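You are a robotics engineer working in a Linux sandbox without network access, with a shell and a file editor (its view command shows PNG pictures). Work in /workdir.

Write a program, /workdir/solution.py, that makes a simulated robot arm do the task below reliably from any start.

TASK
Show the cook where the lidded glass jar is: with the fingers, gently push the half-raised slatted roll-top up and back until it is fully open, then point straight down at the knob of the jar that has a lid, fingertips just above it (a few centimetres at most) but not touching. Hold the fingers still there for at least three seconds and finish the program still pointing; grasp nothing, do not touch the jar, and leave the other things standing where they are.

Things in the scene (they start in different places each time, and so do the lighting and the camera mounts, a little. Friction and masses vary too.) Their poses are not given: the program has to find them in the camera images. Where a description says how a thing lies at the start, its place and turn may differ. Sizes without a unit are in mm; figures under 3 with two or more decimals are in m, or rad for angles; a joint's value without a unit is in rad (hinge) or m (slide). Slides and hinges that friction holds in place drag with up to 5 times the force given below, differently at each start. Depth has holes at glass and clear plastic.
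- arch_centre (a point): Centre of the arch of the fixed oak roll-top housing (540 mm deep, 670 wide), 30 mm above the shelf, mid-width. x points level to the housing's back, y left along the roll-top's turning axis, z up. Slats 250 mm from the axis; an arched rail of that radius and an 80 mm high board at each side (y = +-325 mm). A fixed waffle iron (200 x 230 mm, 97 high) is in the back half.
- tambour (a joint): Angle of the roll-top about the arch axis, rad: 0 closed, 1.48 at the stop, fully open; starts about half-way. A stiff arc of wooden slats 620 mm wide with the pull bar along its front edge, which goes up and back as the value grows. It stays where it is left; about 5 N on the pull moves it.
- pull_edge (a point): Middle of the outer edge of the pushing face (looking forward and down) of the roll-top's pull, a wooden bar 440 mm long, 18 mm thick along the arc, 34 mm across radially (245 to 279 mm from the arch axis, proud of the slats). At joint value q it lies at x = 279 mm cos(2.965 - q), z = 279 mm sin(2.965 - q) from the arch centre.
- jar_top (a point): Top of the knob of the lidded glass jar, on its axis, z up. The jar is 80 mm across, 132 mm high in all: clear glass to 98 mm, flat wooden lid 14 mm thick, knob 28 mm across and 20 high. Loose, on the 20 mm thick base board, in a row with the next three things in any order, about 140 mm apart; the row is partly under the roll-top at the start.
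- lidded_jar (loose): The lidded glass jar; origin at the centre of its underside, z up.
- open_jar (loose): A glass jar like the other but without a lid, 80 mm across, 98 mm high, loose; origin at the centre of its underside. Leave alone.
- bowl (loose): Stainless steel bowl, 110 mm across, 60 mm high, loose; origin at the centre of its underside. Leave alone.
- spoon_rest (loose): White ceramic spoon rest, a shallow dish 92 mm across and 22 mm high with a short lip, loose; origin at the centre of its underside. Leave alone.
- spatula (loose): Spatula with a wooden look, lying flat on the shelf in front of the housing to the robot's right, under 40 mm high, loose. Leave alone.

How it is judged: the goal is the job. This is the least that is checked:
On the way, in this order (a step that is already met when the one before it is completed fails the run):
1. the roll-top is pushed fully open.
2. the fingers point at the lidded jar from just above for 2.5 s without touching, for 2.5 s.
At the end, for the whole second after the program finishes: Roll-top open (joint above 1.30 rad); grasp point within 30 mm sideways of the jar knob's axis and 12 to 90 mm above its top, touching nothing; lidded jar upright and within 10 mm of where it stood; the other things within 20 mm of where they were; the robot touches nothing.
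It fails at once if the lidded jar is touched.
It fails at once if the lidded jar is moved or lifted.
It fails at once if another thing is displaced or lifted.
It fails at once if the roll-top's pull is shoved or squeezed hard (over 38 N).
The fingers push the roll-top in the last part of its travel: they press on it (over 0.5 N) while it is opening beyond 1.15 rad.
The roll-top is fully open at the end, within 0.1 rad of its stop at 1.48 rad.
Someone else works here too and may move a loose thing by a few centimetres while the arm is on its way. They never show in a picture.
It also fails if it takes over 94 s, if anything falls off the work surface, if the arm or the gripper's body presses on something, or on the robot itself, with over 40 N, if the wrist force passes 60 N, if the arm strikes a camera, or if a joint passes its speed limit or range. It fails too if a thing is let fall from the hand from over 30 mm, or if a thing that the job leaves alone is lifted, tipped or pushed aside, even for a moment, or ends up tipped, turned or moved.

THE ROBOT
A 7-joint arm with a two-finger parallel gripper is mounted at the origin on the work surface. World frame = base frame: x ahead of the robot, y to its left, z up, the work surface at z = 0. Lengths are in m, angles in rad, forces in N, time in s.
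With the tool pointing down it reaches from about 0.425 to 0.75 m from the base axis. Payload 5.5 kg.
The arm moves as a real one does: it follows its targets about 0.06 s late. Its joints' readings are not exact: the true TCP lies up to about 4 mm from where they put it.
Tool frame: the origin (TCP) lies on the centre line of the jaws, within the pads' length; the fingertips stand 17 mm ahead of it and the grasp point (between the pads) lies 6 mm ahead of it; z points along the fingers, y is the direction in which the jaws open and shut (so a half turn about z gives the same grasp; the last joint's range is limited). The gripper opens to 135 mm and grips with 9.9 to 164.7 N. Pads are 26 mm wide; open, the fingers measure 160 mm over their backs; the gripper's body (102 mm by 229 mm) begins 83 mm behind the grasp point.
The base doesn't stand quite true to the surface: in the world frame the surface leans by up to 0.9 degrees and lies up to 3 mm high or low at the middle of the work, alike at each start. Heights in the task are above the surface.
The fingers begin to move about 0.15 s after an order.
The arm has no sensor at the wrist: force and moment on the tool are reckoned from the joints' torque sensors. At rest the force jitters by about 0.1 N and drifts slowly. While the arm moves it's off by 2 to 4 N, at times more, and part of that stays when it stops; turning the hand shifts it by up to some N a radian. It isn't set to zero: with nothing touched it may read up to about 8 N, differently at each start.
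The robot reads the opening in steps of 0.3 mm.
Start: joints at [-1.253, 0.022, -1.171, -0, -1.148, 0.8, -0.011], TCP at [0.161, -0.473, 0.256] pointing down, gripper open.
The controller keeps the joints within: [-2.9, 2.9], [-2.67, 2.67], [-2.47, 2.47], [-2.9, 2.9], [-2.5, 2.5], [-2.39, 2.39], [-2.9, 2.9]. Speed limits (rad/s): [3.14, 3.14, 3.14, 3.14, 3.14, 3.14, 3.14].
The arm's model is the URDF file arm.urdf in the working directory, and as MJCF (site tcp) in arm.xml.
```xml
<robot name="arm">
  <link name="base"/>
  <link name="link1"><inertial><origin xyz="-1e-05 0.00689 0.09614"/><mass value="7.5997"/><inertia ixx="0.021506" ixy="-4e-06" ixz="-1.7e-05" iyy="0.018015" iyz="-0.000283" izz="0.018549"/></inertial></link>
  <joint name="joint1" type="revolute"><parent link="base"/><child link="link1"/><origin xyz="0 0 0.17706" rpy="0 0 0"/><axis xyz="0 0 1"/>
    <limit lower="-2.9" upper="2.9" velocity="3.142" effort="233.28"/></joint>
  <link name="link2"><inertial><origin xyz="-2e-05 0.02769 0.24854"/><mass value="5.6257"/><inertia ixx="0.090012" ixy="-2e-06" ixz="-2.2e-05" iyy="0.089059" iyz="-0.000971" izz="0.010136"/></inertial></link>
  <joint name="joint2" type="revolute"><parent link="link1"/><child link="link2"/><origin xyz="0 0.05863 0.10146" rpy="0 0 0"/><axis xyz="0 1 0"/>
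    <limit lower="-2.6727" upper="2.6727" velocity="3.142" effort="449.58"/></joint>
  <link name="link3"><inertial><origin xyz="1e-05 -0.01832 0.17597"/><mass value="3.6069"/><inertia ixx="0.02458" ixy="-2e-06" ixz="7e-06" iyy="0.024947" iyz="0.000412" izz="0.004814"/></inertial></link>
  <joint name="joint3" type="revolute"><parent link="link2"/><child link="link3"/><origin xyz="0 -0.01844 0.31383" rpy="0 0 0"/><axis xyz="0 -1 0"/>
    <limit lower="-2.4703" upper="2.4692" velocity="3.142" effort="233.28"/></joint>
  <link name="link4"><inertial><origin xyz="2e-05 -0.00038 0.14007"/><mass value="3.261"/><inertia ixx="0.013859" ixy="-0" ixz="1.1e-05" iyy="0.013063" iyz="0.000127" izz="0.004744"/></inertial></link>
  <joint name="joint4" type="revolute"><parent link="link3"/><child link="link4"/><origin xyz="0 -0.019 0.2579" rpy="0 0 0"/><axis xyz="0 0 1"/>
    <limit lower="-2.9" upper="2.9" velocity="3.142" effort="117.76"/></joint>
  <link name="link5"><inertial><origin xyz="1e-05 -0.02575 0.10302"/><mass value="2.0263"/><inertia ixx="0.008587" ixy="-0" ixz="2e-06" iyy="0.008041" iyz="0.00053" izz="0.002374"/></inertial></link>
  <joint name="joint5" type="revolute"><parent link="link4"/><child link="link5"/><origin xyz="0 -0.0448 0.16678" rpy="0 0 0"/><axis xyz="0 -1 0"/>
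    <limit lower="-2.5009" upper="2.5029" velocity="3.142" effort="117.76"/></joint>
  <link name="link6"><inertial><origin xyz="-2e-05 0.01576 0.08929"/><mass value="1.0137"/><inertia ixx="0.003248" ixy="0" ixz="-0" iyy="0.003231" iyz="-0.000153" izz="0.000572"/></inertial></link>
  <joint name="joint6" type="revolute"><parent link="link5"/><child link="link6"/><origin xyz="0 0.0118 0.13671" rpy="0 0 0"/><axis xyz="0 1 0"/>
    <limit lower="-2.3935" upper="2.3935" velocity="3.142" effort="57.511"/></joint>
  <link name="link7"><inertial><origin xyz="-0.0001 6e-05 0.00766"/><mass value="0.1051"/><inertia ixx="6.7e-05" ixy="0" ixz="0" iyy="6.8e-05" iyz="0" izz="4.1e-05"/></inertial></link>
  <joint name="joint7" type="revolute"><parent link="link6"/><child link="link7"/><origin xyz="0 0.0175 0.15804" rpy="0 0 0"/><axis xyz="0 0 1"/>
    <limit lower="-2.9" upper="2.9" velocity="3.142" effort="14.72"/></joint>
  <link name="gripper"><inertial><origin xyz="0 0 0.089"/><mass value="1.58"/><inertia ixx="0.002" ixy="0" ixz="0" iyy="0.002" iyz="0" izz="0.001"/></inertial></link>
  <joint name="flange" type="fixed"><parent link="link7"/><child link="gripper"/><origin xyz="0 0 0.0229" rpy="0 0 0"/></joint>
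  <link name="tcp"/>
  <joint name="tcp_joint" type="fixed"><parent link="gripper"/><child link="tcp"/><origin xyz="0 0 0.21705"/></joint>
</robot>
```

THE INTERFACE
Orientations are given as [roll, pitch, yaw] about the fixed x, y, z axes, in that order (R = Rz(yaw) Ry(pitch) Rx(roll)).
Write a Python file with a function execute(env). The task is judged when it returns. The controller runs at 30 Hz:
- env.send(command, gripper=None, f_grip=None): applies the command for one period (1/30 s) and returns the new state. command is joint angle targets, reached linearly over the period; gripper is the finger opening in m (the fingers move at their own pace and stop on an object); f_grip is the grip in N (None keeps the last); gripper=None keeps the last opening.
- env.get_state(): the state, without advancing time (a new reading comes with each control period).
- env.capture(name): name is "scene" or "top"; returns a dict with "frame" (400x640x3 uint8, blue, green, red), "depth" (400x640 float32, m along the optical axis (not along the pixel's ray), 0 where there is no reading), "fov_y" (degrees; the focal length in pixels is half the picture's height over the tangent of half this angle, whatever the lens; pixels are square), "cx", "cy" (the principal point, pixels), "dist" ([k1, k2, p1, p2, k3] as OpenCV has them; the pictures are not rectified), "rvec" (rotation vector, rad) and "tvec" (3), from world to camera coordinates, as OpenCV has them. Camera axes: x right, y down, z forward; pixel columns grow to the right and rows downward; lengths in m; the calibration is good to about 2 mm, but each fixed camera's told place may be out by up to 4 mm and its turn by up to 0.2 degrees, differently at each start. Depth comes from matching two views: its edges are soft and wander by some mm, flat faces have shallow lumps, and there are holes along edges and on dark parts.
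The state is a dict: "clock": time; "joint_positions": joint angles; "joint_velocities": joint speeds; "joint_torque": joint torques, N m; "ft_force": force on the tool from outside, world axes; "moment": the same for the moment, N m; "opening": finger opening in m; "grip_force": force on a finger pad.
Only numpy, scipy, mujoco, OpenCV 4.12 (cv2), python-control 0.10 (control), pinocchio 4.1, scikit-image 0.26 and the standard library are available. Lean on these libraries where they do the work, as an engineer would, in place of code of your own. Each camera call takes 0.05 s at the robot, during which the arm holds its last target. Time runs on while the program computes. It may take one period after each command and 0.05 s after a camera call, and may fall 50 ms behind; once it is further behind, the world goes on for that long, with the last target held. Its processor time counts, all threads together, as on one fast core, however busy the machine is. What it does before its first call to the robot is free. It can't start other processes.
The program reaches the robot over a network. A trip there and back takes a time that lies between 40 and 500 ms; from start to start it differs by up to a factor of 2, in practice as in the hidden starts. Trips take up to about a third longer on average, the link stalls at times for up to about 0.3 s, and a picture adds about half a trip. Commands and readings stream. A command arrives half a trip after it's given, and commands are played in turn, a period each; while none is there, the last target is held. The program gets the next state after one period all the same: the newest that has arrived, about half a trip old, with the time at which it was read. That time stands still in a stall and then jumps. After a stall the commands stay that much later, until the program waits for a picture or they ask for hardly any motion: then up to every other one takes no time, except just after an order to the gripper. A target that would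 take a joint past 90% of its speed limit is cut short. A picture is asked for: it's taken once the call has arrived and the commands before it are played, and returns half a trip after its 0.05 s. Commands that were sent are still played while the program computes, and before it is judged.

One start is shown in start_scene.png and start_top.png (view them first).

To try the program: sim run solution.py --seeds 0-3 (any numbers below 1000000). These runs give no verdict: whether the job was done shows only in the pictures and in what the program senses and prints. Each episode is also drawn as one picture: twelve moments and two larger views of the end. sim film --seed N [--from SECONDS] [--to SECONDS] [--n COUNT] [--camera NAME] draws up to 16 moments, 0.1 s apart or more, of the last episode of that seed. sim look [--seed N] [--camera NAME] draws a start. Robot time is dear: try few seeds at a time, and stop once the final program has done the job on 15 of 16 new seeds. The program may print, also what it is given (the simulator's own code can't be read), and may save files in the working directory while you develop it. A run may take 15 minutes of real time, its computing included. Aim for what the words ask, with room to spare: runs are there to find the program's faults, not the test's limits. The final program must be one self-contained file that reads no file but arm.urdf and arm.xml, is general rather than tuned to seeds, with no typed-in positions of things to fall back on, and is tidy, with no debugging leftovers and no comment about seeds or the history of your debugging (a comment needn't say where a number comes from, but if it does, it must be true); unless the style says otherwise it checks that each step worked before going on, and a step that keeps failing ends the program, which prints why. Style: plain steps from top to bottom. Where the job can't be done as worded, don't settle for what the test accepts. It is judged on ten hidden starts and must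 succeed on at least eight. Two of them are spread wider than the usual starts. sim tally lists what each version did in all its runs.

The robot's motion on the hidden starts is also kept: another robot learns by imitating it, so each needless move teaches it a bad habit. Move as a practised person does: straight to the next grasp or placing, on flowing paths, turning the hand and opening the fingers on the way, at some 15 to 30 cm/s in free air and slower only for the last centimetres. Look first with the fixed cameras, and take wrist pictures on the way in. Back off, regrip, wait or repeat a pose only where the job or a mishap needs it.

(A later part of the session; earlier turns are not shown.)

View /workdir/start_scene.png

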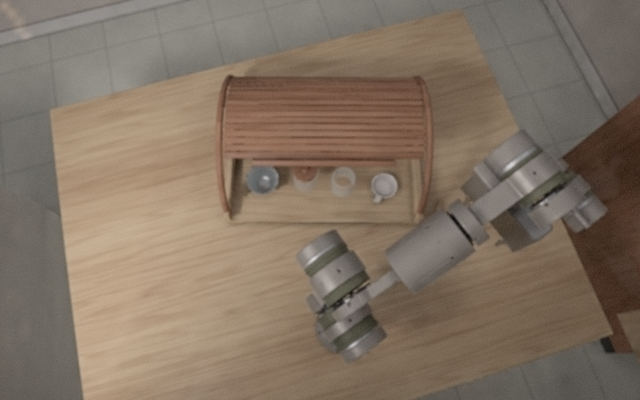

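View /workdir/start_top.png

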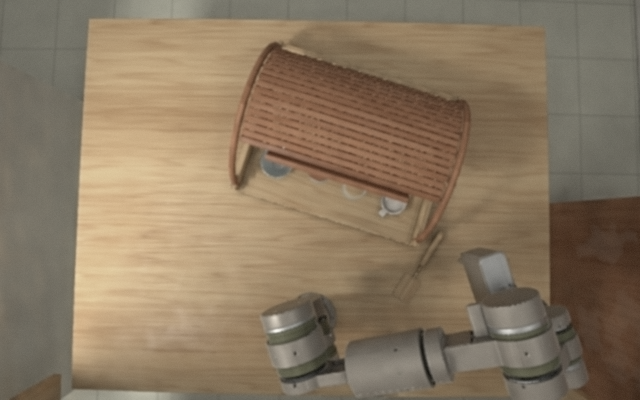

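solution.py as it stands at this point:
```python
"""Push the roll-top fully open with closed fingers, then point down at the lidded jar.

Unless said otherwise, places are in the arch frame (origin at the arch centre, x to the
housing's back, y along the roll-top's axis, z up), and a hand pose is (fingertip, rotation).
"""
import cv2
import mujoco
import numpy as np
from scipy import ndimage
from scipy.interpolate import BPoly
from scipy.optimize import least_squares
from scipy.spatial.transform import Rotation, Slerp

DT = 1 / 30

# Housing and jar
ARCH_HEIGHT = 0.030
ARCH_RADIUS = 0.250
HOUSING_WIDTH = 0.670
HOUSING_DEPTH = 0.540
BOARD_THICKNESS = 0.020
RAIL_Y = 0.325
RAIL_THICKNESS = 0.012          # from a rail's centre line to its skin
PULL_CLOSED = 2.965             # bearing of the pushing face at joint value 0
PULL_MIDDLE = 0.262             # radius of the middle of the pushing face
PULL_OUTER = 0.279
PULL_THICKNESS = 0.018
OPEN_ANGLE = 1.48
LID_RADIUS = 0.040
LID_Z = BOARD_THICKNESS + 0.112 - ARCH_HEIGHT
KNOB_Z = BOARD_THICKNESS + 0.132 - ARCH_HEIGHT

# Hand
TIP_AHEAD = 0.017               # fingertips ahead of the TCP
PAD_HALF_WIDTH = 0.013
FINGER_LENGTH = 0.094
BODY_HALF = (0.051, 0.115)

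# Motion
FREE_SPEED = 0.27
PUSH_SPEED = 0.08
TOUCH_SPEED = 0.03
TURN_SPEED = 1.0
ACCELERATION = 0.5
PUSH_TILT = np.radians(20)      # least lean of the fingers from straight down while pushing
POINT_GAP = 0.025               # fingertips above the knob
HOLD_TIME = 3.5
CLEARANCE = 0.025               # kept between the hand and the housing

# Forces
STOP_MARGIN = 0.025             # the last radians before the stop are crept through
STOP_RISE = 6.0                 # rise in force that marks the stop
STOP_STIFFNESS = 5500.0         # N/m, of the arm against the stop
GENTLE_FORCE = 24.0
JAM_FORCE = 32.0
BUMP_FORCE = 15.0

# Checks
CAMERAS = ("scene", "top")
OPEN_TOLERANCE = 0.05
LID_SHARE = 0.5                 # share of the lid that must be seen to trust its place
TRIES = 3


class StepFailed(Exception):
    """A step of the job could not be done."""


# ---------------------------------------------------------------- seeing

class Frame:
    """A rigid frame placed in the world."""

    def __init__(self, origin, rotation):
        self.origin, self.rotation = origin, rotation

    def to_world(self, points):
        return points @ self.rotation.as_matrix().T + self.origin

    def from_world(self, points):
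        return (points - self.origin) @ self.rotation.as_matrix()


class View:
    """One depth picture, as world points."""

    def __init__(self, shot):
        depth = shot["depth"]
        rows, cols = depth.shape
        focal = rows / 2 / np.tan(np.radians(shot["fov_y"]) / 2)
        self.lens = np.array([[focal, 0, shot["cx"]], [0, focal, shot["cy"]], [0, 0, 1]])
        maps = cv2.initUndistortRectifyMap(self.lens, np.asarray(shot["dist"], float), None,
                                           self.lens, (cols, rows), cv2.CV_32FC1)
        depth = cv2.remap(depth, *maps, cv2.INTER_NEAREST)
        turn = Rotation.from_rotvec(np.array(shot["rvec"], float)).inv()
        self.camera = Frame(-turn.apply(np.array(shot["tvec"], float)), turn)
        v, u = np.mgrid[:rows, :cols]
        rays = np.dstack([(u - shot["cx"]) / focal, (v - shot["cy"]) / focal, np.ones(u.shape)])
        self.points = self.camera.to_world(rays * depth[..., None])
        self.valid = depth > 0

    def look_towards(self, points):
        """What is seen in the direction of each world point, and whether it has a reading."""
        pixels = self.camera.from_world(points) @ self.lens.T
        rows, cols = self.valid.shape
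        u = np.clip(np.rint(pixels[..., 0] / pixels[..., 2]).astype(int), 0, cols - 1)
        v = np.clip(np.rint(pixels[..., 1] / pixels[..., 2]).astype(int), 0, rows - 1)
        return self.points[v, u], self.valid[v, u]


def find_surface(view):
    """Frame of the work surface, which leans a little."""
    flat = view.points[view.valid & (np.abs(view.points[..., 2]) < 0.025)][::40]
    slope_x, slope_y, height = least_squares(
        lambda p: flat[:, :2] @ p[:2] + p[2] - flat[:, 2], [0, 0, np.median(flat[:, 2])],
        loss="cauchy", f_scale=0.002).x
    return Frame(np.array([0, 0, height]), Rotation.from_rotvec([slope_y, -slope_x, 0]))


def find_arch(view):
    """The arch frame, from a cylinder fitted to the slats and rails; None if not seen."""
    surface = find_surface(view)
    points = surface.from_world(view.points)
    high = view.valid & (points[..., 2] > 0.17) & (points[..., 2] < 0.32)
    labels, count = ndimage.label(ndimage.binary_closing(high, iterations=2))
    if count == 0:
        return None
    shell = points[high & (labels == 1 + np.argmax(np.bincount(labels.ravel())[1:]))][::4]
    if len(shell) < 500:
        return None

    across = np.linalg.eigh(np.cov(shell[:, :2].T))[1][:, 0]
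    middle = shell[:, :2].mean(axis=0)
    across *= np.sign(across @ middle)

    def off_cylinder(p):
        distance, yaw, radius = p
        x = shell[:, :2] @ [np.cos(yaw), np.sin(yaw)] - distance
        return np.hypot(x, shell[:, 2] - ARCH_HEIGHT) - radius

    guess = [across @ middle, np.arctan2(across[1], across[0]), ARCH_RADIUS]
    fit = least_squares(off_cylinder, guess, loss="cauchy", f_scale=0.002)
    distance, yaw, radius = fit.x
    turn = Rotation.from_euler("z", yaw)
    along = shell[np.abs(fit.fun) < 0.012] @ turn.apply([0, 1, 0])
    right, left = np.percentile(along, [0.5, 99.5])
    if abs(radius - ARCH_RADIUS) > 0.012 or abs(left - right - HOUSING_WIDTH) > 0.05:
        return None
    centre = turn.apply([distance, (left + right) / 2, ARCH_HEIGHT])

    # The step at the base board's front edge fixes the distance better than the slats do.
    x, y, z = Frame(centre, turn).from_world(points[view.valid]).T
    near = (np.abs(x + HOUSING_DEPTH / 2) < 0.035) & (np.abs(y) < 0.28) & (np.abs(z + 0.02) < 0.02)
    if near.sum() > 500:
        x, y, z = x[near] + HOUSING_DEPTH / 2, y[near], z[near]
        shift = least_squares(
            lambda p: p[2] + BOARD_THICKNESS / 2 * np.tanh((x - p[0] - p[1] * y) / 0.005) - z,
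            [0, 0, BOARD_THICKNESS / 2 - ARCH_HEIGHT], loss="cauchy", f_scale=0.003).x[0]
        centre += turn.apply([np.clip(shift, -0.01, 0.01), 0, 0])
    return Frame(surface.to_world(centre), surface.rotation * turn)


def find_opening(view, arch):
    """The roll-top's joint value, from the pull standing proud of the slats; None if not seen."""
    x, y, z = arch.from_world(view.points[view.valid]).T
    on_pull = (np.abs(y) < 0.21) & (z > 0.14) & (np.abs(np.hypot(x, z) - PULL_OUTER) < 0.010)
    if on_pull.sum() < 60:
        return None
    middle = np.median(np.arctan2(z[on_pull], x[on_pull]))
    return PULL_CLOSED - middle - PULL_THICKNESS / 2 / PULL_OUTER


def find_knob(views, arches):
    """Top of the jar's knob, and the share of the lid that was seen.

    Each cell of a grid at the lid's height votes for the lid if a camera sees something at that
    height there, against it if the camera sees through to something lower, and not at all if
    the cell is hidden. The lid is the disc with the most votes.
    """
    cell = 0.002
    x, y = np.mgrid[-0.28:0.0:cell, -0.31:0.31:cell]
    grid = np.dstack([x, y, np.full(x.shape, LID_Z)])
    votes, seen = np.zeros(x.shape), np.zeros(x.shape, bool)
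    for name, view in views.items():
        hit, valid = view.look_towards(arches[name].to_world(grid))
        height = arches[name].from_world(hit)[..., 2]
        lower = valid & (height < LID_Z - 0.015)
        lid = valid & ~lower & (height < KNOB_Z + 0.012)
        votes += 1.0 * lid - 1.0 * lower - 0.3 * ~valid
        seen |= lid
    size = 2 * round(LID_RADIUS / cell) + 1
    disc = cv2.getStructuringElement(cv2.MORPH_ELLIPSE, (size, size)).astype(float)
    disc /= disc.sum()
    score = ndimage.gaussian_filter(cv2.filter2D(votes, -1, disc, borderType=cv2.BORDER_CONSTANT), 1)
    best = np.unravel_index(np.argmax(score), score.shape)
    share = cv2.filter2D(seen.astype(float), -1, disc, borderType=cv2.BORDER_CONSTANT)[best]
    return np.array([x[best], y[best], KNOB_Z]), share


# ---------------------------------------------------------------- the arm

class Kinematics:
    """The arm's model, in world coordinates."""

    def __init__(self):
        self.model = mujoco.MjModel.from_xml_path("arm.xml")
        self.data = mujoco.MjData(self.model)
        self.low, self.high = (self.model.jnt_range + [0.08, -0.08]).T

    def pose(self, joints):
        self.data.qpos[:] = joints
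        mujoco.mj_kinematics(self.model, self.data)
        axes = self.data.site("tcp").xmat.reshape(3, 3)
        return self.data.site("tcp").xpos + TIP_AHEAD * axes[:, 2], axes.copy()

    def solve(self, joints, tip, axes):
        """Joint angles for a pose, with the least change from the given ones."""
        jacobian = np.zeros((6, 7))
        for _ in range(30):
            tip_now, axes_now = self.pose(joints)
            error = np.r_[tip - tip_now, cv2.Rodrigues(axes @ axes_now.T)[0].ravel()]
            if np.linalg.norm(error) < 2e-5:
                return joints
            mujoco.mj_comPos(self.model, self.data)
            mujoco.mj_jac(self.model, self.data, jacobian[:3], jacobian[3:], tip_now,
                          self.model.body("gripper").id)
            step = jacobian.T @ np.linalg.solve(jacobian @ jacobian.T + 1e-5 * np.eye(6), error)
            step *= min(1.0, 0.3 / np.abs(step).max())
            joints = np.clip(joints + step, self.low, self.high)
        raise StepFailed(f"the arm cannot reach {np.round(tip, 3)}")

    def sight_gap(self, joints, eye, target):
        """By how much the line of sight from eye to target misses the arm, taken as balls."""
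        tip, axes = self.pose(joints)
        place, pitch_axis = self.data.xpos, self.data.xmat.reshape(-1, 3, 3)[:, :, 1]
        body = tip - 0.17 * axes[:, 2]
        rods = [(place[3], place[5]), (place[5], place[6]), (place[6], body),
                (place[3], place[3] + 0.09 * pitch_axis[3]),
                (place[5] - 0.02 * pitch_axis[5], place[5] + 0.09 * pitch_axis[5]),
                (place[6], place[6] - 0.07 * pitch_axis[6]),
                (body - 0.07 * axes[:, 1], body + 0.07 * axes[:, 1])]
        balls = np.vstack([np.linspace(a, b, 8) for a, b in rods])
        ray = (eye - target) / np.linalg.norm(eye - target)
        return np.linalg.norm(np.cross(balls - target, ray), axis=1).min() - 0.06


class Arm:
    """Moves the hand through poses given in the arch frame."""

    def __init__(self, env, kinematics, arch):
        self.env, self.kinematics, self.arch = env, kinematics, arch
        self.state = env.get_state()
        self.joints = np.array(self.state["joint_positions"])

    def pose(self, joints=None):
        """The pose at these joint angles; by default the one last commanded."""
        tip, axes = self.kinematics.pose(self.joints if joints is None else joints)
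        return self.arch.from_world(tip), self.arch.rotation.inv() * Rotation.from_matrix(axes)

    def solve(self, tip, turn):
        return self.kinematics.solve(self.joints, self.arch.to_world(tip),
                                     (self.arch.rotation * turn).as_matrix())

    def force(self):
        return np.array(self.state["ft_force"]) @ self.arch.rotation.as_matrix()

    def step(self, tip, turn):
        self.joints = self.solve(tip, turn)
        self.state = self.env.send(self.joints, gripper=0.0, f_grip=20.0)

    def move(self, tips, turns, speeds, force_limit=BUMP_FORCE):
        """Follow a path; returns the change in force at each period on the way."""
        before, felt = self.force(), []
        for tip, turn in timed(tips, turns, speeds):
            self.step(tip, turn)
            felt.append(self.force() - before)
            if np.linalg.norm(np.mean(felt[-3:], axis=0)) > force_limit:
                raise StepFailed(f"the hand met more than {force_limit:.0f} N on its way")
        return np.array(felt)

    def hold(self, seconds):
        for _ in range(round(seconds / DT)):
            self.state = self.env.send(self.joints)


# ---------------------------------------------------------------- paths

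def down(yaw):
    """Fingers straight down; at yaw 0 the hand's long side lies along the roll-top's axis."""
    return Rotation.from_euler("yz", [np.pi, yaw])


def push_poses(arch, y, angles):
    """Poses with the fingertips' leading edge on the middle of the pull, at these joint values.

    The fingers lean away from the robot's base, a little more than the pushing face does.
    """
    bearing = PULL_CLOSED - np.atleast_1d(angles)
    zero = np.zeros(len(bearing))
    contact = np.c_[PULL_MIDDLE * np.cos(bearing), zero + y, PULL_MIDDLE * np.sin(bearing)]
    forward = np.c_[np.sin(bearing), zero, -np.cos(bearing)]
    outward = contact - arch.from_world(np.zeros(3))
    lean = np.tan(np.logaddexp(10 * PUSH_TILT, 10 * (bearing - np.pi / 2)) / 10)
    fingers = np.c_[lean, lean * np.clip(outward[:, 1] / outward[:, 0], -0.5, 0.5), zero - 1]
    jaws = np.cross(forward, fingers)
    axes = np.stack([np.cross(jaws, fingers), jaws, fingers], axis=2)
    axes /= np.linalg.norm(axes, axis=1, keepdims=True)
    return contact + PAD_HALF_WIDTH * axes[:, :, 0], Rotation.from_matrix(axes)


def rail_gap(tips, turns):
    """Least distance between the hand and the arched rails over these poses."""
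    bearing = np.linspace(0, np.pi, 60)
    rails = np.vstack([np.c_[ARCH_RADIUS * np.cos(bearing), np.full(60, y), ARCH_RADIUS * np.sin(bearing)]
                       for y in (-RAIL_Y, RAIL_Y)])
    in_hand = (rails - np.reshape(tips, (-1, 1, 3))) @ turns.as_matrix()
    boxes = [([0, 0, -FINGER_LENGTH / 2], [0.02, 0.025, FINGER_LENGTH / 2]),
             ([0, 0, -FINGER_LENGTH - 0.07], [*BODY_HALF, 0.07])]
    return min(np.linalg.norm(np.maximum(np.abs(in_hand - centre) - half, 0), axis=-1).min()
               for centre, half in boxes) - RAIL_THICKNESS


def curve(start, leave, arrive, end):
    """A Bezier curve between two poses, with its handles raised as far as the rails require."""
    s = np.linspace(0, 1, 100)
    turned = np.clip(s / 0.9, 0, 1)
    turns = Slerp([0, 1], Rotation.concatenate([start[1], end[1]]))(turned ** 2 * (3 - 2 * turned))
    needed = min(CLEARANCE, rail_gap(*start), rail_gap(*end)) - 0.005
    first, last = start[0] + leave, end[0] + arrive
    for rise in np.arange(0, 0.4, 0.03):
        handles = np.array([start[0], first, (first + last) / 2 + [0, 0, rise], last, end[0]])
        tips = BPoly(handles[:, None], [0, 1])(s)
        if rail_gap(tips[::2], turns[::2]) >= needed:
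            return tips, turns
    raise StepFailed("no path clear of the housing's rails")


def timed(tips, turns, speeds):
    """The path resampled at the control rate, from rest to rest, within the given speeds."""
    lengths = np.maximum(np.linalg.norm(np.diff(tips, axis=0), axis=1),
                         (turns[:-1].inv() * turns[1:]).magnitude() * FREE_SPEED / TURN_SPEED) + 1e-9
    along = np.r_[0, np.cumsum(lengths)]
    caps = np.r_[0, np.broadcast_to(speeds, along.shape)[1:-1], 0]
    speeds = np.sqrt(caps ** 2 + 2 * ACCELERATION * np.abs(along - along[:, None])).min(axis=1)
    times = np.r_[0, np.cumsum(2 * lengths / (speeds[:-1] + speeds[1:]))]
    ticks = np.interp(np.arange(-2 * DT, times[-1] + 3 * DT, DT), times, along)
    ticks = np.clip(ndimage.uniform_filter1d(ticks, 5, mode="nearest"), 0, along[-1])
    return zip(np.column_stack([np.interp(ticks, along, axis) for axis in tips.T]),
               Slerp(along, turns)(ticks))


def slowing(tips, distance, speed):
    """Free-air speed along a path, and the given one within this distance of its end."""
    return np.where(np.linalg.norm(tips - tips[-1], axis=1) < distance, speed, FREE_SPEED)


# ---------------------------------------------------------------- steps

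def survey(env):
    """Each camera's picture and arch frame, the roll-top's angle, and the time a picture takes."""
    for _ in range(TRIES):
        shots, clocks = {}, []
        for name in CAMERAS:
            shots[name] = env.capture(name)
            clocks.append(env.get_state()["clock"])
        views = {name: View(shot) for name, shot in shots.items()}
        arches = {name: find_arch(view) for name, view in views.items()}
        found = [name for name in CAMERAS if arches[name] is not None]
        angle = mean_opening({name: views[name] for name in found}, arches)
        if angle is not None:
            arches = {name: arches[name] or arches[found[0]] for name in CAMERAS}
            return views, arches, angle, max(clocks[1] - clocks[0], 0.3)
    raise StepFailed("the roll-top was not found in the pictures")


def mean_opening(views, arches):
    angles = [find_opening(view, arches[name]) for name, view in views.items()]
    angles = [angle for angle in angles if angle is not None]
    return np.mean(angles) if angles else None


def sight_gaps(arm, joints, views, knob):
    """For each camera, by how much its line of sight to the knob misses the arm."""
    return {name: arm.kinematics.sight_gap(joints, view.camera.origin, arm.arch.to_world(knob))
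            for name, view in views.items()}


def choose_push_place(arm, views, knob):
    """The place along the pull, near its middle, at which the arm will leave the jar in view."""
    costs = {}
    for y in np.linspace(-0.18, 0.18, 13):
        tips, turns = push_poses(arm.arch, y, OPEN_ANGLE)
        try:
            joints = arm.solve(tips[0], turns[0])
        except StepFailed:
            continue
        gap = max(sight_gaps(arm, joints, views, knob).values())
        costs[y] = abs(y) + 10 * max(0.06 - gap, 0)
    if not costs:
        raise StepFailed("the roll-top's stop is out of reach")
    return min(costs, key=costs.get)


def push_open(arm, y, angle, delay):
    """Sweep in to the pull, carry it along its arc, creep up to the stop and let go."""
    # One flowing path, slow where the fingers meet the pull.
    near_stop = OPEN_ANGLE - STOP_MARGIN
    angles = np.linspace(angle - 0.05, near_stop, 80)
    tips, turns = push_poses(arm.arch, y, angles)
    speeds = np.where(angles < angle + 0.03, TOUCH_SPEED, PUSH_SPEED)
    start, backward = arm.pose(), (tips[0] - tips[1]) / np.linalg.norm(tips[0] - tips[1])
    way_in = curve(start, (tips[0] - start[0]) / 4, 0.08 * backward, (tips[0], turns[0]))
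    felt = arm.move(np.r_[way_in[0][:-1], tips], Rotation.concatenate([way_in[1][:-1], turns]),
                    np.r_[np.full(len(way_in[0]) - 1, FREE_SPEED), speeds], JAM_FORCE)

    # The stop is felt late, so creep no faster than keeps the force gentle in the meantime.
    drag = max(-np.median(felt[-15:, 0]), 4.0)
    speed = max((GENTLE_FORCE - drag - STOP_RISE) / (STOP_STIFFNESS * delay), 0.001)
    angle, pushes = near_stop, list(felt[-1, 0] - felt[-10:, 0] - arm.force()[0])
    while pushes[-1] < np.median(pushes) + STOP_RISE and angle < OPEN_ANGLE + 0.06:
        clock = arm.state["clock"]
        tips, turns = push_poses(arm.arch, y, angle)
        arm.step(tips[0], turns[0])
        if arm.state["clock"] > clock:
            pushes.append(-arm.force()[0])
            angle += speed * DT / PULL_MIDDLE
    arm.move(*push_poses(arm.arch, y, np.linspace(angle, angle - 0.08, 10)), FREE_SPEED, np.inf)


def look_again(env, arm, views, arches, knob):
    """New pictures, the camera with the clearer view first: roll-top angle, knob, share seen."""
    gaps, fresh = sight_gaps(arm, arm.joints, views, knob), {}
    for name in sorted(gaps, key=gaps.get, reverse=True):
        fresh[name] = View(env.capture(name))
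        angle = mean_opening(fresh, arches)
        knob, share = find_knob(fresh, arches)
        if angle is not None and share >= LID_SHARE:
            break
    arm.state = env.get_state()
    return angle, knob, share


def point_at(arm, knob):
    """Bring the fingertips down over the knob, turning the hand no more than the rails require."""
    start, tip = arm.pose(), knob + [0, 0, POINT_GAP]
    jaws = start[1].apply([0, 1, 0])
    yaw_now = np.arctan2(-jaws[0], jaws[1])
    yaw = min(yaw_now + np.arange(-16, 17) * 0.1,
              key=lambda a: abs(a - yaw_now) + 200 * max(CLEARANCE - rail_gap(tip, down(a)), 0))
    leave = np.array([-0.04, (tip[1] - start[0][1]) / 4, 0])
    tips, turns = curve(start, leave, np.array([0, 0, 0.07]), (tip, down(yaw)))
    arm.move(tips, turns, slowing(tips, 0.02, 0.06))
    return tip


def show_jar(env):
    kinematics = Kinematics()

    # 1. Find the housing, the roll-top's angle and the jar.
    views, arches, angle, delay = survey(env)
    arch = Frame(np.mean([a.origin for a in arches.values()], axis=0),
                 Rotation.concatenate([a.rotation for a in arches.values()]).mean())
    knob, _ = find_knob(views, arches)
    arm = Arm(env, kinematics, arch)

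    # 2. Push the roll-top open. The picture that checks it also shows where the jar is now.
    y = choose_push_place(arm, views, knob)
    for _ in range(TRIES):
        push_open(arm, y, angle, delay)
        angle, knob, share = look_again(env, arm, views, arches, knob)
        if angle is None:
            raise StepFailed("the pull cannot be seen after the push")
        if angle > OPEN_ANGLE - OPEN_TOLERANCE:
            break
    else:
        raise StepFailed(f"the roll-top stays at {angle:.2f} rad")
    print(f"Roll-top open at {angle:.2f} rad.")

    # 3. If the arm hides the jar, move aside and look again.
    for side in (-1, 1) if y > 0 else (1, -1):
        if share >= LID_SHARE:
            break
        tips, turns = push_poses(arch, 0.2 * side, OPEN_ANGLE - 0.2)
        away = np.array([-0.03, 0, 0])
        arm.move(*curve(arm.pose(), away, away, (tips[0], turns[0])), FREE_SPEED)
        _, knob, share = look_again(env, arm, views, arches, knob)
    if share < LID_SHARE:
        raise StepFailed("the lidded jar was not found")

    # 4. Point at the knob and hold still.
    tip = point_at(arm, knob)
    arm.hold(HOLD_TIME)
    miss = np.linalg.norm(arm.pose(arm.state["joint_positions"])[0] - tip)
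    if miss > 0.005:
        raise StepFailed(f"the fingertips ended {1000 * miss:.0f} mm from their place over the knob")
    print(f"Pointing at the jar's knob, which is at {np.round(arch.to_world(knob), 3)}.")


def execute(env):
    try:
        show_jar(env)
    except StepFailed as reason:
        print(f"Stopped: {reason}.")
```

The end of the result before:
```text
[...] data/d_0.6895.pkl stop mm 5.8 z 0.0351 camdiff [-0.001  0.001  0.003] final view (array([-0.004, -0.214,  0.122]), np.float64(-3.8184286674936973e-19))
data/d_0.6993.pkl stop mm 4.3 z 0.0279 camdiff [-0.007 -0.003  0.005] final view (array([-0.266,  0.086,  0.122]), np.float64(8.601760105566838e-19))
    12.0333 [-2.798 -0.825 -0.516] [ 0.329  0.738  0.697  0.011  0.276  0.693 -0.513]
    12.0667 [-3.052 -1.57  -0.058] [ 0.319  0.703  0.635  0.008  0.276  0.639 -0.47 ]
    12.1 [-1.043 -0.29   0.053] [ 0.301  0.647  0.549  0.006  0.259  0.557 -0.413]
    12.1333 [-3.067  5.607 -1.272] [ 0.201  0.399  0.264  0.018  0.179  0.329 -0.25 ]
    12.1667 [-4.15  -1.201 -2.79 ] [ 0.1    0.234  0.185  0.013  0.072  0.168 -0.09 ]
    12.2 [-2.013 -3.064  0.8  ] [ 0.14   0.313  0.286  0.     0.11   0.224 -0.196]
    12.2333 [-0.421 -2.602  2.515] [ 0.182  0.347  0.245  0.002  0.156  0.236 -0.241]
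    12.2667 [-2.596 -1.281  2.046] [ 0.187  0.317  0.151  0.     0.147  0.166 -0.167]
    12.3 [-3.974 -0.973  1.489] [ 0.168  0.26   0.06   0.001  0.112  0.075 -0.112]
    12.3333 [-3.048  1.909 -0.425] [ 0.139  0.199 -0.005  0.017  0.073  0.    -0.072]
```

```bash
cd /workdir; python3 - <<'E'
s=open('solution.py').read()
def rep(a,b):
    global s
    assert s.count(a)==1,a
    s=s.replace(a,b)
rep("STOP_MARGIN = 0.025","STOP_MARGIN = 0.013")
rep("BUMP_FORCE = 15.0","BUMP_FORCE = 20.0")
rep("OPEN_TOLERANCE = 0.05\nLID_SHARE = 0.5                 # share of the lid that must be seen to trust its place\n",
    "OPEN_TOLERANCE = 0.07\nLID_SHARE = 0.35                # share of the lid that must be seen to trust its place\nLID_WELL_SEEN = 0.6             # share that makes a second camera needless\n")
rep("ARCH_RADIUS = 0.250\n","SURFACE_PLAY = 0.004            # how far the surface under the arch may lie from z = 0\nARCH_RADIUS = 0.250\n")
rep("HOUSING_WIDTH) > 0.05","HOUSING_WIDTH) > 0.03")
rep('''"""Follow a path; returns the change in force at each period on the way."""
        before, felt = self.force(), []
        for tip, turn in timed(tips, turns, speeds):
            self.step(tip, turn)
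            felt.append(self.force() - before)
            if np.linalg.norm(np.mean(felt[-3:], axis=0)) > force_limit:''','''"""Follow a path; returns the change in force at each reading on the way."""
        before, felt = self.force(), [np.zeros(3)]
        for tip, turn in timed(tips, turns, speeds):
            if self.step(tip, turn):
                felt.append(self.force() - before)
            if np.linalg.norm(np.median(felt[-5:], axis=0)) > force_limit:''')
rep('''        self.joints = self.solve(tip, turn)
        self.state = self.env.send(self.joints, gripper=0.0, f_grip=20.0)
''','''        """Command a pose, fingers shut, for one period; tells whether a new reading came."""
        clock = self.state["clock"]
        self.joints = self.solve(tip, turn)
        self.state = self.env.send(self.joints, gripper=0.0, f_grip=20.0)
        return self.state["clock"] > clock
''')
rep('''def mean_opening''','''def mean_arch(arches):
    """The cameras' arch frames averaged, and held to the known height of the surface."""
    origin = np.mean([arch.origin for arch in arches.values()], axis=0)
    origin[2] = np.clip(origin[2], ARCH_HEIGHT - SURFACE_PLAY, ARCH_HEIGHT + SURFACE_PLAY)
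    return Frame(origin, Rotation.concatenate([arch.rotation for arch in arches.values()]).mean())


def mean_opening''')
i=s.index("def slowing(");j=s.index("# ---------------------------------------------------------------- steps")
s=s[:i]+s[j:]
s=s[:s.index("def push_open(")]+'''def push_along(arm, y, angle, end):
    """Sweep in to the pull and carry it along its arc in one path; returns the drag felt."""
    angles = np.linspace(angle - 0.05, end, 80)
    tips, turns = push_poses(arm.arch, y, angles)
    speeds = np.where(angles < angle + 0.03, TOUCH_SPEED, PUSH_SPEED)
    start, backward = arm.pose(), (tips[0] - tips[1]) / np.linalg.norm(tips[0] - tips[1])
    tips_in, turns_in = curve(start, (tips[0] - start[0]) / 4, 0.08 * backward, (tips[0], turns[0]))
    felt = arm.move(np.r_[tips_in[:-1], tips], Rotation.concatenate([turns_in[:-1], turns]),
                    np.r_[np.full(len(tips_in) - 1, FREE_SPEED), speeds], JAM_FORCE)
    return max(-np.median(felt[-15:, 0]), USUAL_DRAG)


def creep_to_stop(arm, y, angle, speed):
    """Push on slowly until the force rises, then let go; returns how far the fingers got."""
    pushes, limit = [-arm.force()[0]] * 3, angle + 0.07
    while pushes[-1] < np.median(pushes) + STOP_RISE and angle < limit:
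        tips, turns = push_poses(arm.arch, y, angle)
        if arm.step(tips[0], turns[0]):
            pushes.append(-arm.force()[0])
            angle += speed * DT / PULL_MIDDLE
    arm.move(*push_poses(arm.arch, y, np.linspace(angle, angle - 0.08, 10)), FREE_SPEED, np.inf)
    return angle


def look_again(env, arm, views, arches, knob):
    """New pictures, the camera with the clearer view first: roll-top angle, knob, share seen."""
    gaps, fresh = sight_gaps(arm, arm.joints, views, knob), {}
    for name in sorted(gaps, key=gaps.get, reverse=True):
        fresh[name] = View(env.capture(name))
        angle = mean_opening(fresh, arches)
        knob, share = find_knob(fresh, arches)
        if angle is not None and share >= LID_WELL_SEEN:
            break
    arm.state = env.get_state()
    return angle, knob, share


def point_at(arm, knob):
    """Bring the fingertips down over the knob, turning the hand no more than the rails require."""
    start, tip = arm.pose(), knob + [0, 0, POINT_GAP]
    jaws = start[1].apply([0, 1, 0])
    yaw_now = np.arctan2(-jaws[0], jaws[1])
    yaw = min(yaw_now + np.arange(-16, 17) * 0.1,
              key=lambda a: abs(a - yaw_now) + 200 * max(CLEARANCE - rail_gap(tip, down(a)), 0))
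    level = (tip - start[0]) * [1, 1, 0]
    descent = np.array([0, 0, min(0.07, np.linalg.norm(level) / 2)])
    tips, turns = curve(start, level / 4, descent, (tip, down(yaw)))
    close = np.linalg.norm(tips - tip, axis=1) < 0.02
    arm.move(tips, turns, np.where(close, ARRIVE_SPEED, FREE_SPEED))
    return tip


def show_jar(env):
    kinematics = Kinematics()

    # 1. Find the housing, the roll-top's angle and, as far as it shows, the jar.
    views, arches, angle, delay = survey(env)
    arch = mean_arch(arches)
    knob, _ = find_knob(views, arches)
    arm = Arm(env, kinematics, arch)

    # 2. Push the roll-top to just short of its stop.
    y = choose_push_place(arm, views, knob)
    reached = OPEN_ANGLE - STOP_MARGIN
    drag = push_along(arm, y, angle, reached)

    # 3. Ease it onto the stop. The stop is felt late, so creep no faster than keeps the force
    # gentle meanwhile. The picture that checks the opening also shows where the jar is now.
    creep = max((GENTLE_FORCE - drag - STOP_RISE) / (STOP_STIFFNESS * delay), 0.001)
    for attempt in range(TRIES):
        if attempt:
            reached -= STOP_MARGIN
            back_in = np.linspace(reached - 0.08 + STOP_MARGIN, reached, 10)
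            arm.move(*push_poses(arch, y, back_in), TOUCH_SPEED, JAM_FORCE)
        reached = creep_to_stop(arm, y, reached, creep)
        angle, knob, share = look_again(env, arm, views, arches, knob)
        if angle is not None and angle > OPEN_ANGLE - OPEN_TOLERANCE:
            break
    else:
        raise StepFailed(f"the roll-top is not seen to be fully open (angle: {angle})")
    print(f"Roll-top seen open at {angle:.2f} rad.")

    # 4. If the arm hides the jar, move aside and look again.
    for side in (-1, 1) if y > 0 else (1, -1):
        if share >= LID_SHARE:
            break
        tips, turns = push_poses(arch, 0.18 * side, OPEN_ANGLE - 0.2)
        away = np.array([-0.03, 0, 0])
        arm.move(*curve(arm.pose(), away, away, (tips[0], turns[0])), FREE_SPEED)
        _, knob, share = look_again(env, arm, views, arches, knob)
    if share < LID_SHARE:
        raise StepFailed("the lidded jar was not found")

    # 5. Point at the knob. The arm now hides most of the lid; if it shows elsewhere, it was moved.
    for _ in range(TRIES):
        tip = point_at(arm, knob)
        knob_now, share = find_knob({"scene": View(env.capture("scene"))}, arches)
        if share < LID_SHARE or np.linalg.norm(knob_now - knob) < 0.015:
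            break
        knob = knob_now
    else:
        raise StepFailed("the jar keeps moving")

    # 6. Hold still.
    arm.hold(HOLD_TIME)
    miss = np.linalg.norm(arm.pose(arm.state["joint_positions"])[0] - tip)
    if miss > 0.005:
        raise StepFailed(f"the fingertips ended {1000 * miss:.0f} mm from their place over the knob")
    print(f"Pointing at the jar's knob, which is at {np.round(arch.to_world(knob), 3)}.")


def execute(env):
    try:
        show_jar(env)
    except StepFailed as reason:
        print(f"Stopped: {reason}.")
'''
s=s.replace("angle - 0.08, 10","angle - LET_GO, 10").replace("reached - 0.08 +","reached - LET_GO +")
rep("STOP_RISE = 6.0 ","LET_GO = 0.08                   # radians by which the fingers draw back from the stop\nUSUAL_DRAG = 4.0\nSTOP_RISE = 6.0 ")
open('solution.py','w').write(s)
E
cat > stress.py <<'E'
from solution import *
import types
np.set_printoptions(precision=3,suppress=True,linewidth=200)
class Env:
    def __init__(s):s.q=[np.array([-1.253,.022,-1.171,0,-1.148,.8,-.011])]
    def get_state(s):return dict(clock=len(s.q)/30,joint_positions=s.q[-1],ft_force=np.zeros(3))
    def send(s,c,**k):s.q.append(np.array(c));return s.get_state()
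def gap(arm,Q,pts):
    g=9
    for q in Q:
        t,r=arm.pose(q);h=(pts-t)@r.as_matrix()
        for c,hf in(([0,0,-.047],[.013,.013,.047]),([0,0,-.164],[.051,.115,.07])):g=min(g,np.linalg.norm(np.maximum(abs(h-c)-hf,0),axis=1).min())
    return g
rng=np.random.default_rng(0);K=Kinematics();out=[]
views={n:types.SimpleNamespace(camera=Frame(np.array(o),None)) for n,o in(('scene',[-.02,.11,1.58]),('top',[.34,-.01,1.45]))}
for i in range(200):
    o=np.array([rng.uniform(.56,.75),rng.uniform(-.2,.2),.03]);yaw=np.arctan2(o[1],o[0])*.5+rng.uniform(-.42,.42);q0=rng.uniform(.55,1.05)
    knob=np.array([rng.uniform(-.18,-.11),rng.choice([-.21,-.07,.07,.21])+rng.uniform(-.05,.05),KNOB_Z])
    e=Env();arm=Arm(e,K,Frame(o,Rotation.from_euler('z',yaw)))
    try:
        y=choose_push_place(arm,views,knob);push_along(arm,y,q0,1.467);n1=len(e.q);creep_to_stop(arm,y,1.467,.02);n2=len(e.q)
        sg=max(sight_gaps(arm,arm.joints,views,knob).values());point_at(arm,knob)
    except StepFailed as x:print('FAIL',x,o,round(yaw,2),round(q0,2),knob,len(e.q),round(rail_gap(*arm.pose()),3));continue
    Q=np.array(e.q);pre=push_poses(arm.arch,y,q0-.05)[0][0];n0=np.argmin([np.linalg.norm(arm.pose(q)[0]-pre) for q in Q[:n1]])
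    pull=lambda q:np.array([[r*np.cos(2.965-q),yy,r*np.sin(2.965-q)] for r in(.245,.262,.279) for yy in np.linspace(-.22,.22,60)])
    out.append([abs(np.diff(Q,axis=0)).max()*30,min(rail_gap(*arm.pose(q)) for q in Q[:n1]),min(rail_gap(*arm.pose(q)) for q in Q[n2:]),gap(arm,Q[:n0],pull(q0)),gap(arm,Q[n2:],pull(1.537)),gap(arm,Q[:n2],knob[None]),gap(arm,Q[n2:],knob[None]),sg,Q[:,1].min(),Q[:,2].min(),*o[:2],yaw,q0,*knob[:2]])
out=np.array(out);print('jspeed rail_in rail_pt pull_in pull_out knob_in knob_pt sight q2 q3');print(np.percentile(out[:,:10],[0,5,50,95,100],axis=0))
print(out[np.argsort(-out[:,0])[:5]]);print(out[np.argsort(out[:,1])[:3]]);print(out[np.argsort(out[:,2])[:3]])
E
OMP_NUM_THREADS=1 python3 stress.py
```

```text
FAIL the arm cannot reach [ 0.383 -0.123  0.161] [ 0.681 -0.092  0.03 ] -0.45 0.56 [-0.123  0.081  0.122] 58 0.09
Traceback (most recent call last):
  File "/workdir/stress.py", line 22, in <module>
    sg=max(sight_gaps(arm,arm.joints,views,knob).values());point_at(arm,knob)
                                                           ~~~~~~~~^^^^^^^^^^
  File "/workdir/solution.py", line 461, in point_at
    arm.move(tips, turns, np.where(close, ARRIVE_SPEED, FREE_SPEED))
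                                          ^^^^^^^^^^^^
NameError: name 'ARRIVE_SPEED' is not defined. Did you mean: 'FREE_SPEED'?
```

```bash
cd /workdir; sed -i 's/^TOUCH_SPEED = 0.03/&\nARRIVE_SPEED = 0.06/' solution.py; OMP_NUM_THREADS=1 python3 stress.py
```

```text
FAIL the arm cannot reach [ 0.383 -0.123  0.161] [ 0.681 -0.092  0.03 ] -0.45 0.56 [-0.123  0.081  0.122] 58 0.09
FAIL the arm cannot reach [ 0.297 -0.089  0.171] [ 0.57  -0.038  0.03 ] -0.29 0.6 [-0.139  0.19   0.122] 57 0.105
FAIL the arm cannot reach [ 0.435 -0.083  0.169] [0.7   0.084 0.03 ] 0.42 0.61 [-0.129  0.253  0.122] 66 0.256
FAIL the arm cannot reach [0.302 0.008 0.206] [0.573 0.137 0.03 ] -0.25 0.72 [-0.15   0.216  0.122] 67 0.09
FAIL the arm cannot reach [ 0.322 -0.178  0.163] [ 0.588 -0.037  0.03 ] 0.31 0.57 [-0.122  0.243  0.122] 57 0.244
FAIL the arm cannot reach [ 0.414 -0.101  0.164] [ 0.739 -0.149  0.03 ] 0.21 0.58 [-0.153 -0.071  0.122] 62 0.154
FAIL the arm cannot reach [0.531 0.082 0.282] [ 0.657 -0.062  0.03 ] 0.37 0.71 [-0.167 -0.039  0.122] 150 0.085
FAIL the arm cannot reach [ 0.325 -0.072  0.175] [0.587 0.068 0.03 ] 0.24 0.63 [-0.152  0.216  0.122] 61 0.216
FAIL the arm cannot reach [ 0.376 -0.168  0.167] [ 0.652 -0.031  0.03 ] 0.29 0.59 [-0.13   0.239  0.122] 58 0.248
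FAIL the arm cannot reach [ 0.336 -0.036  0.169] [0.616 0.107 0.03 ] 0.15 0.6 [-0.153  0.208  0.122] 64 0.186
FAIL the arm cannot reach [0.372 0.008 0.169] [ 0.641 -0.031  0.03 ] 0.05 0.61 [-0.115 -0.192  0.122] 70 0.213
FAIL the arm cannot reach [0.423 0.012 0.162] [0.717 0.159 0.03 ] 0.18 0.57 [-0.13   0.103  0.122] 73 0.2
FAIL the arm cannot reach [ 0.444 -0.02   0.17 ] [ 0.703 -0.024  0.03 ] 0.06 0.61 [-0.129 -0.241  0.122] 71 0.224
FAIL the arm cannot reach [ 0.297 -0.05   0.175] [0.589 0.036 0.03 ] 0.2 0.62 [-0.158 -0.17   0.122] 61 0.24
FAIL the arm cannot reach [ 0.422 -0.178  0.243] [ 0.574 -0.193  0.03 ] -0.09 0.65 [-0.112  0.205  0.122] 104 0.201
FAIL the arm cannot reach [0.329 0.015 0.169] [0.627 0.008 0.03 ] -0.06 0.57 [-0.166 -0.104  0.122] 69 0.209
FAIL the arm cannot reach [ 0.313 -0.036  0.18 ] [ 0.576 -0.03   0.03 ] -0.11 0.65 [-0.114 -0.251  0.122] 63 0.18
FAIL the arm cannot reach [ 0.261 -0.078  0.185] [ 0.561 -0.071  0.03 ] 0.35 0.68 [-0.122 -0.061  0.122] 60 0.154
FAIL the arm cannot reach [0.397 0.077 0.174] [0.667 0.175 0.03 ] 0.03 0.63 [-0.119  0.165  0.122] 78 0.146
FAIL the arm cannot reach [0.383 0.101 0.166] [0.656 0.126 0.03 ] -0.14 0.59 [-0.141 -0.253  0.122] 80 0.14
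FAIL the arm cannot reach [0.408 0.041 0.163] [0.726 0.177 0.03 ] -0.08 0.56 [-0.146  0.178  0.122] 75 0.134
FAIL the arm cannot reach [0.366 0.088 0.162] [0.616 0.03  0.03 ] -0.28 0.56 [-0.15  -0.199  0.122] 78 0.176
FAIL the arm cannot reach [ 0.424 -0.114  0.174] [0.668 0.051 0.03 ] 0.37 0.63 [-0.17   0.168  0.122] 64 0.231
FAIL the arm cannot reach [ 0.364 -0.153  0.161] [ 0.662 -0.134  0.03 ] 0.16 0.56 [-0.154 -0.213  0.122] 57 0.196
FAIL the arm cannot reach [ 0.502 -0.029  0.27 ] [ 0.601 -0.058  0.03 ] -0.28 0.69 [-0.115  0.199  0.122] 132 0.211
FAIL the arm cannot reach [0.375 0.104 0.166] [0.676 0.066 0.03 ] 0.18 0.59 [-0.139 -0.046  0.122] 80 0.204
FAIL the arm cannot reach [ 0.421 -0.006  0.167] [0.711 0.035 0.03 ] -0.29 0.59 [-0.157  0.207  0.122] 71 0.105
FAIL the arm cannot reach [ 0.403 -0.357  0.157] [ 0.671 -0.154  0.03 ] 0.03 0.55 [-0.167  0.062  0.122] 53 0.108
FAIL the arm cannot reach [ 0.359 -0.036  0.169] [ 0.648 -0.111  0.03 ] 0.13 0.61 [-0.163 -0.075  0.122] 65 0.158
FAIL the arm cannot reach [ 0.399 -0.119  0.174] [ 0.654 -0.011  0.03 ] 0.26 0.64 [-0.12   0.168  0.122] 62 0.245
FAIL the arm cannot reach [ 0.409 -0.091  0.163] [ 0.743 -0.016  0.03 ] 0.37 0.57 [-0.175 -0.117  0.122] 63 0.201
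FAIL the arm cannot reach [0.412 0.028 0.178] [0.64  0.195 0.03 ] 0.08 0.64 [-0.125  0.047  0.122] 74 0.118
FAIL the arm cannot reach [ 0.373 -0.075  0.16 ] [0.667 0.058 0.03 ] -0.21 0.57 [-0.111  0.032  0.122] 62 0.093
FAIL the arm cannot reach [0.329 0.046 0.19 ] [0.586 0.099 0.03 ] 0.06 0.71 [-0.129 -0.228  0.122] 72 0.181
FAIL the arm cannot reach [0.518 0.156 0.277] [0.589 0.197 0.03 ] 0.51 0.69 [-0.123  0.169  0.122] 151 0.212
FAIL the arm cannot reach [ 0.384 -0.029  0.16 ] [ 0.673 -0.117  0.03 ] 0.01 0.56 [-0.172 -0.104  0.122] 67 0.19
FAIL the arm cannot reach [ 0.389 -0.202  0.25 ] [ 0.563 -0.052  0.03 ] -0.18 0.75 [-0.119 -0.076  0.122] 93 0.109
FAIL the arm cannot reach [ 0.389 -0.161  0.161] [ 0.706 -0.069  0.03 ] 0.25 0.55 [-0.136 -0.23   0.122] 57 0.233
FAIL the arm cannot reach [ 0.247 -0.225  0.195] [ 0.569 -0.093  0.03 ] -0.45 0.57 [-0.141 -0.102  0.122] 43 0.037
FAIL the arm cannot reach [ 0.471 -0.078  0.268] [ 0.568 -0.125  0.03 ] -0.45 0.72 [-0.132  0.226  0.122] 123 0.207
FAIL the arm cannot reach [ 0.29  -0.085  0.192] [ 0.564 -0.105  0.03 ] 0.22 0.73 [-0.115 -0.167  0.122] 59 0.163
FAIL the arm cannot reach [ 0.303 -0.069  0.196] [0.614 0.107 0.03 ] -0.32 0.61 [-0.162  0.052  0.122] 59 0.029
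FAIL the arm cannot reach [ 0.379 -0.19   0.167] [ 0.652 -0.157  0.03 ] -0.06 0.6 [-0.17   0.24   0.122] 54 0.224
FAIL the arm cannot reach [ 0.47  -0.108  0.251] [ 0.606 -0.175  0.03 ] -0.06 0.62 [-0.176 -0.22   0.122] 116 0.159
FAIL the arm cannot reach [0.43  0.03  0.167] [0.724 0.098 0.03 ] -0.18 0.59 [-0.168  0.209  0.122] 75 0.116
FAIL the arm cannot reach [0.414 0.028 0.169] [0.69  0.109 0.03 ] -0.01 0.61 [-0.123  0.195  0.122] 74 0.157
FAIL the arm cannot reach [0.432 0.07  0.171] [0.726 0.184 0.03 ] -0.27 0.62 [-0.122  0.089  0.122] 79 0.078
FAIL the arm cannot reach [ 0.342 -0.115  0.174] [ 0.623 -0.061  0.03 ] 0.34 0.63 [-0.174 -0.229  0.122] 61 0.175
FAIL the arm cannot reach [ 0.335 -0.146  0.171] [ 0.574 -0.19   0.03 ] -0.4 0.62 [-0.124  0.194  0.122] 53 0.165
FAIL the arm cannot reach [ 0.364 -0.343  0.158] [ 0.629 -0.123  0.03 ] 0.07 0.55 [-0.125  0.021  0.122] 52 0.105
jspeed rail_in rail_pt pull_in pull_out knob_in knob_pt sight q2 q3
[[ 0.572  0.021  0.016  0.014  0.021  0.078  0.025  0.015 -1.504 -2.372]
 [ 0.596  0.029  0.023  0.014  0.021  0.121  0.025  0.045 -1.293 -2.309]
 [ 1.064  0.103  0.071  0.014  0.021  0.168  0.025  0.065 -0.885 -1.989]
 [ 2.659  0.196  0.134  0.015  0.021  0.239  0.025  0.106 -0.523 -1.744]
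 [19.054  0.205  0.171  0.015  0.021  0.265  0.025  0.128 -0.05  -1.315]]
[[19.054  0.048  0.103  0.014  0.021  0.136  0.025  0.089 -1.504 -2.282  0.574  0.167 -0.154  0.597 -0.112 -0.047]
 [ 4.58   0.113  0.085  0.014  0.021  0.168  0.025  0.061 -1.391 -2.264  0.574 -0.101 -0.025  0.747 -0.111  0.112]
 [ 3.983  0.028  0.132  0.014  0.021  0.105  0.025  0.055 -1.366 -2.313  0.647  0.04  -0.366  0.72  -0.18   0.068]
 [ 3.7    0.105  0.079  0.015  0.021  0.179  0.025  0.074 -1.414 -2.246  0.613  0.082  0.105  0.77  -0.134 -0.119]
 [ 3.501  0.146  0.113  0.014  0.021  0.138  0.025  0.064 -1.338 -2.221  0.587  0.1    0.226  0.765 -0.17   0.086]]
[[ 2.402  0.021  0.08   0.015  0.021  0.143  0.025  0.056 -1.174 -2.035  0.562 -0.054 -0.402  0.876 -0.161 -0.05 ]
 [ 1.297  0.022  0.091  0.015  0.021  0.135  0.025  0.045 -0.789 -1.846  0.581 -0.037 -0.452  0.922 -0.12  -0.106]
 [ 1.155  0.022  0.024  0.014  0.021  0.258  0.025  0.089 -0.828 -1.856  0.63   0.139 -0.31   0.995 -0.157  0.254]]
[[ 1.746  0.049  0.016  0.015  0.021  0.258  0.025  0.102 -1.207 -2.256  0.678  0.016 -0.348  0.724 -0.141  0.258]
 [ 1.062  0.152  0.017  0.014  0.021  0.254  0.025  0.056 -0.961 -2.011  0.635 -0.107  0.125  0.872 -0.129 -0.252]
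 [ 2.226  0.126  0.018  0.014  0.021  0.241  0.025  0.117 -1.349 -2.337  0.685  0.087 -0.044  0.656 -0.151  0.26 ]]
```

```bash
cd /workdir; python3 - <<'E'
s=open('solution.py').read()
i=s.index("def push_poses(");j=s.index("def rail_gap(")
s=s[:i]+'''def push_poses(arch, y, angles):
    """Poses with the fingertips against the pull, half-way up its face, at these joint values.

    The fingers lean away from the robot's base about as much as the pushing face does, but no
    more than leaves the wrist room in front of the base.
    """
    bearing = PULL_CLOSED - np.atleast_1d(angles)
    zero = np.zeros(len(bearing))
    radial = np.c_[np.cos(bearing), zero, np.sin(bearing)]
    forward = np.c_[np.sin(bearing), zero, -np.cos(bearing)]
    contact = PULL_MIDDLE * radial + [0, y, 0]
    outward = (contact - arch.from_world(np.zeros(3)))[:, :2]
    reach = np.linalg.norm(outward, axis=1)

    # logaddexp is a smooth maximum here, so that the hand turns without jerks.
    wanted = np.logaddexp(20 * PUSH_TILT, 20 * (bearing - np.pi / 2)) / 20
    allowed = np.arcsin(np.clip((reach - WRIST_ROOM) / WRIST_TO_TIP, 0, 0.6))
    lean = -np.logaddexp(-20 * wanted, -20 * allowed) / 20
    fingers = np.c_[outward * (np.tan(lean) / reach)[:, None], zero - 1]
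    jaws = np.cross(forward, fingers)
    axes = np.stack([np.cross(jaws, fingers), jaws, fingers], axis=2)
    axes /= np.linalg.norm(axes, axis=1, keepdims=True)

    # Where the face overhangs the fingers, its outer edge meets their side first.
    side = axes[:, :, 0]
    overhang = np.maximum(np.sum(side * radial, axis=1) / -np.sum(side * forward, axis=1), 0)
    contact -= (PULL_OUTER - PULL_MIDDLE) * overhang[:, None] * forward
    return contact + PAD_HALF_WIDTH * side, Rotation.from_matrix(axes)


'''+s[j:]
s=s.replace("BODY_HALF = (0.051, 0.115)\n","BODY_HALF = (0.051, 0.115)\nWRIST_TO_TIP = 0.415\n")
s=s.replace("# least lean of the fingers from straight down while pushing\n","# lean of the fingers from straight down at the end of the push\nWRIST_ROOM = 0.29               # kept between the wrist and the base axis while pushing\n")
open('solution.py','w').write(s)
E
OMP_NUM_THREADS=1 python3 stress.py
```

```text
jspeed rail_in rail_pt pull_in pull_out knob_in knob_pt sight q2 q3
[[ 0.529  0.022  0.015  0.     0.021  0.082  0.025  0.014 -1.197 -2.189]
 [ 0.625  0.028  0.023  0.012  0.021  0.121  0.025  0.036 -0.997 -2.111]
 [ 0.854  0.105  0.032  0.015  0.021  0.177  0.025  0.065 -0.82  -1.917]
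 [ 1.181  0.198  0.128  0.016  0.021  0.24   0.025  0.107 -0.499 -1.717]
 [ 1.833  0.206  0.171  0.016  0.021  0.266  0.025  0.128 -0.365 -1.563]]
[[ 1.833  0.048  0.107  0.     0.021  0.116  0.025  0.044 -1.197 -2.189  0.574  0.167 -0.154  0.597 -0.112 -0.047]
 [ 1.288  0.026  0.026  0.012  0.021  0.218  0.025  0.076 -0.931 -1.922  0.573  0.137 -0.247  0.722 -0.15   0.216]
 [ 1.265  0.106  0.079  0.014  0.021  0.182  0.025  0.074 -1.002 -1.984  0.613  0.082  0.105  0.77  -0.134 -0.119]
 [ 1.224  0.082  0.026  0.016  0.021  0.156  0.025  0.073 -0.918 -1.863  0.563  0.173 -0.001  0.971 -0.113 -0.187]
 [ 1.203  0.03   0.027  0.015  0.021  0.234  0.025  0.083 -0.9   -1.874  0.575  0.108 -0.224  0.891 -0.152  0.227]]
[[ 0.922  0.022  0.08   0.015  0.021  0.146  0.025  0.057 -0.727 -1.741  0.562 -0.054 -0.402  0.876 -0.161 -0.05 ]
 [ 1.137  0.022  0.123  0.012  0.021  0.144  0.025  0.056 -0.86  -1.929  0.614  0.107 -0.319  0.615 -0.162  0.052]
 [ 0.918  0.022  0.024  0.015  0.021  0.264  0.025  0.099 -0.745 -1.783  0.63   0.139 -0.31   0.995 -0.157  0.254]]
[[ 1.126  0.087  0.015  0.014  0.021  0.186  0.025  0.075 -0.866 -1.925  0.576 -0.03  -0.112  0.651 -0.114 -0.251]
 [ 1.028  0.05   0.016  0.014  0.021  0.259  0.025  0.105 -0.94  -2.047  0.678  0.016 -0.348  0.724 -0.141  0.258]
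 [ 0.851  0.194  0.017  0.014  0.021  0.188  0.025  0.111 -0.915 -2.102  0.7    0.084  0.423  0.607 -0.129  0.253]]
```

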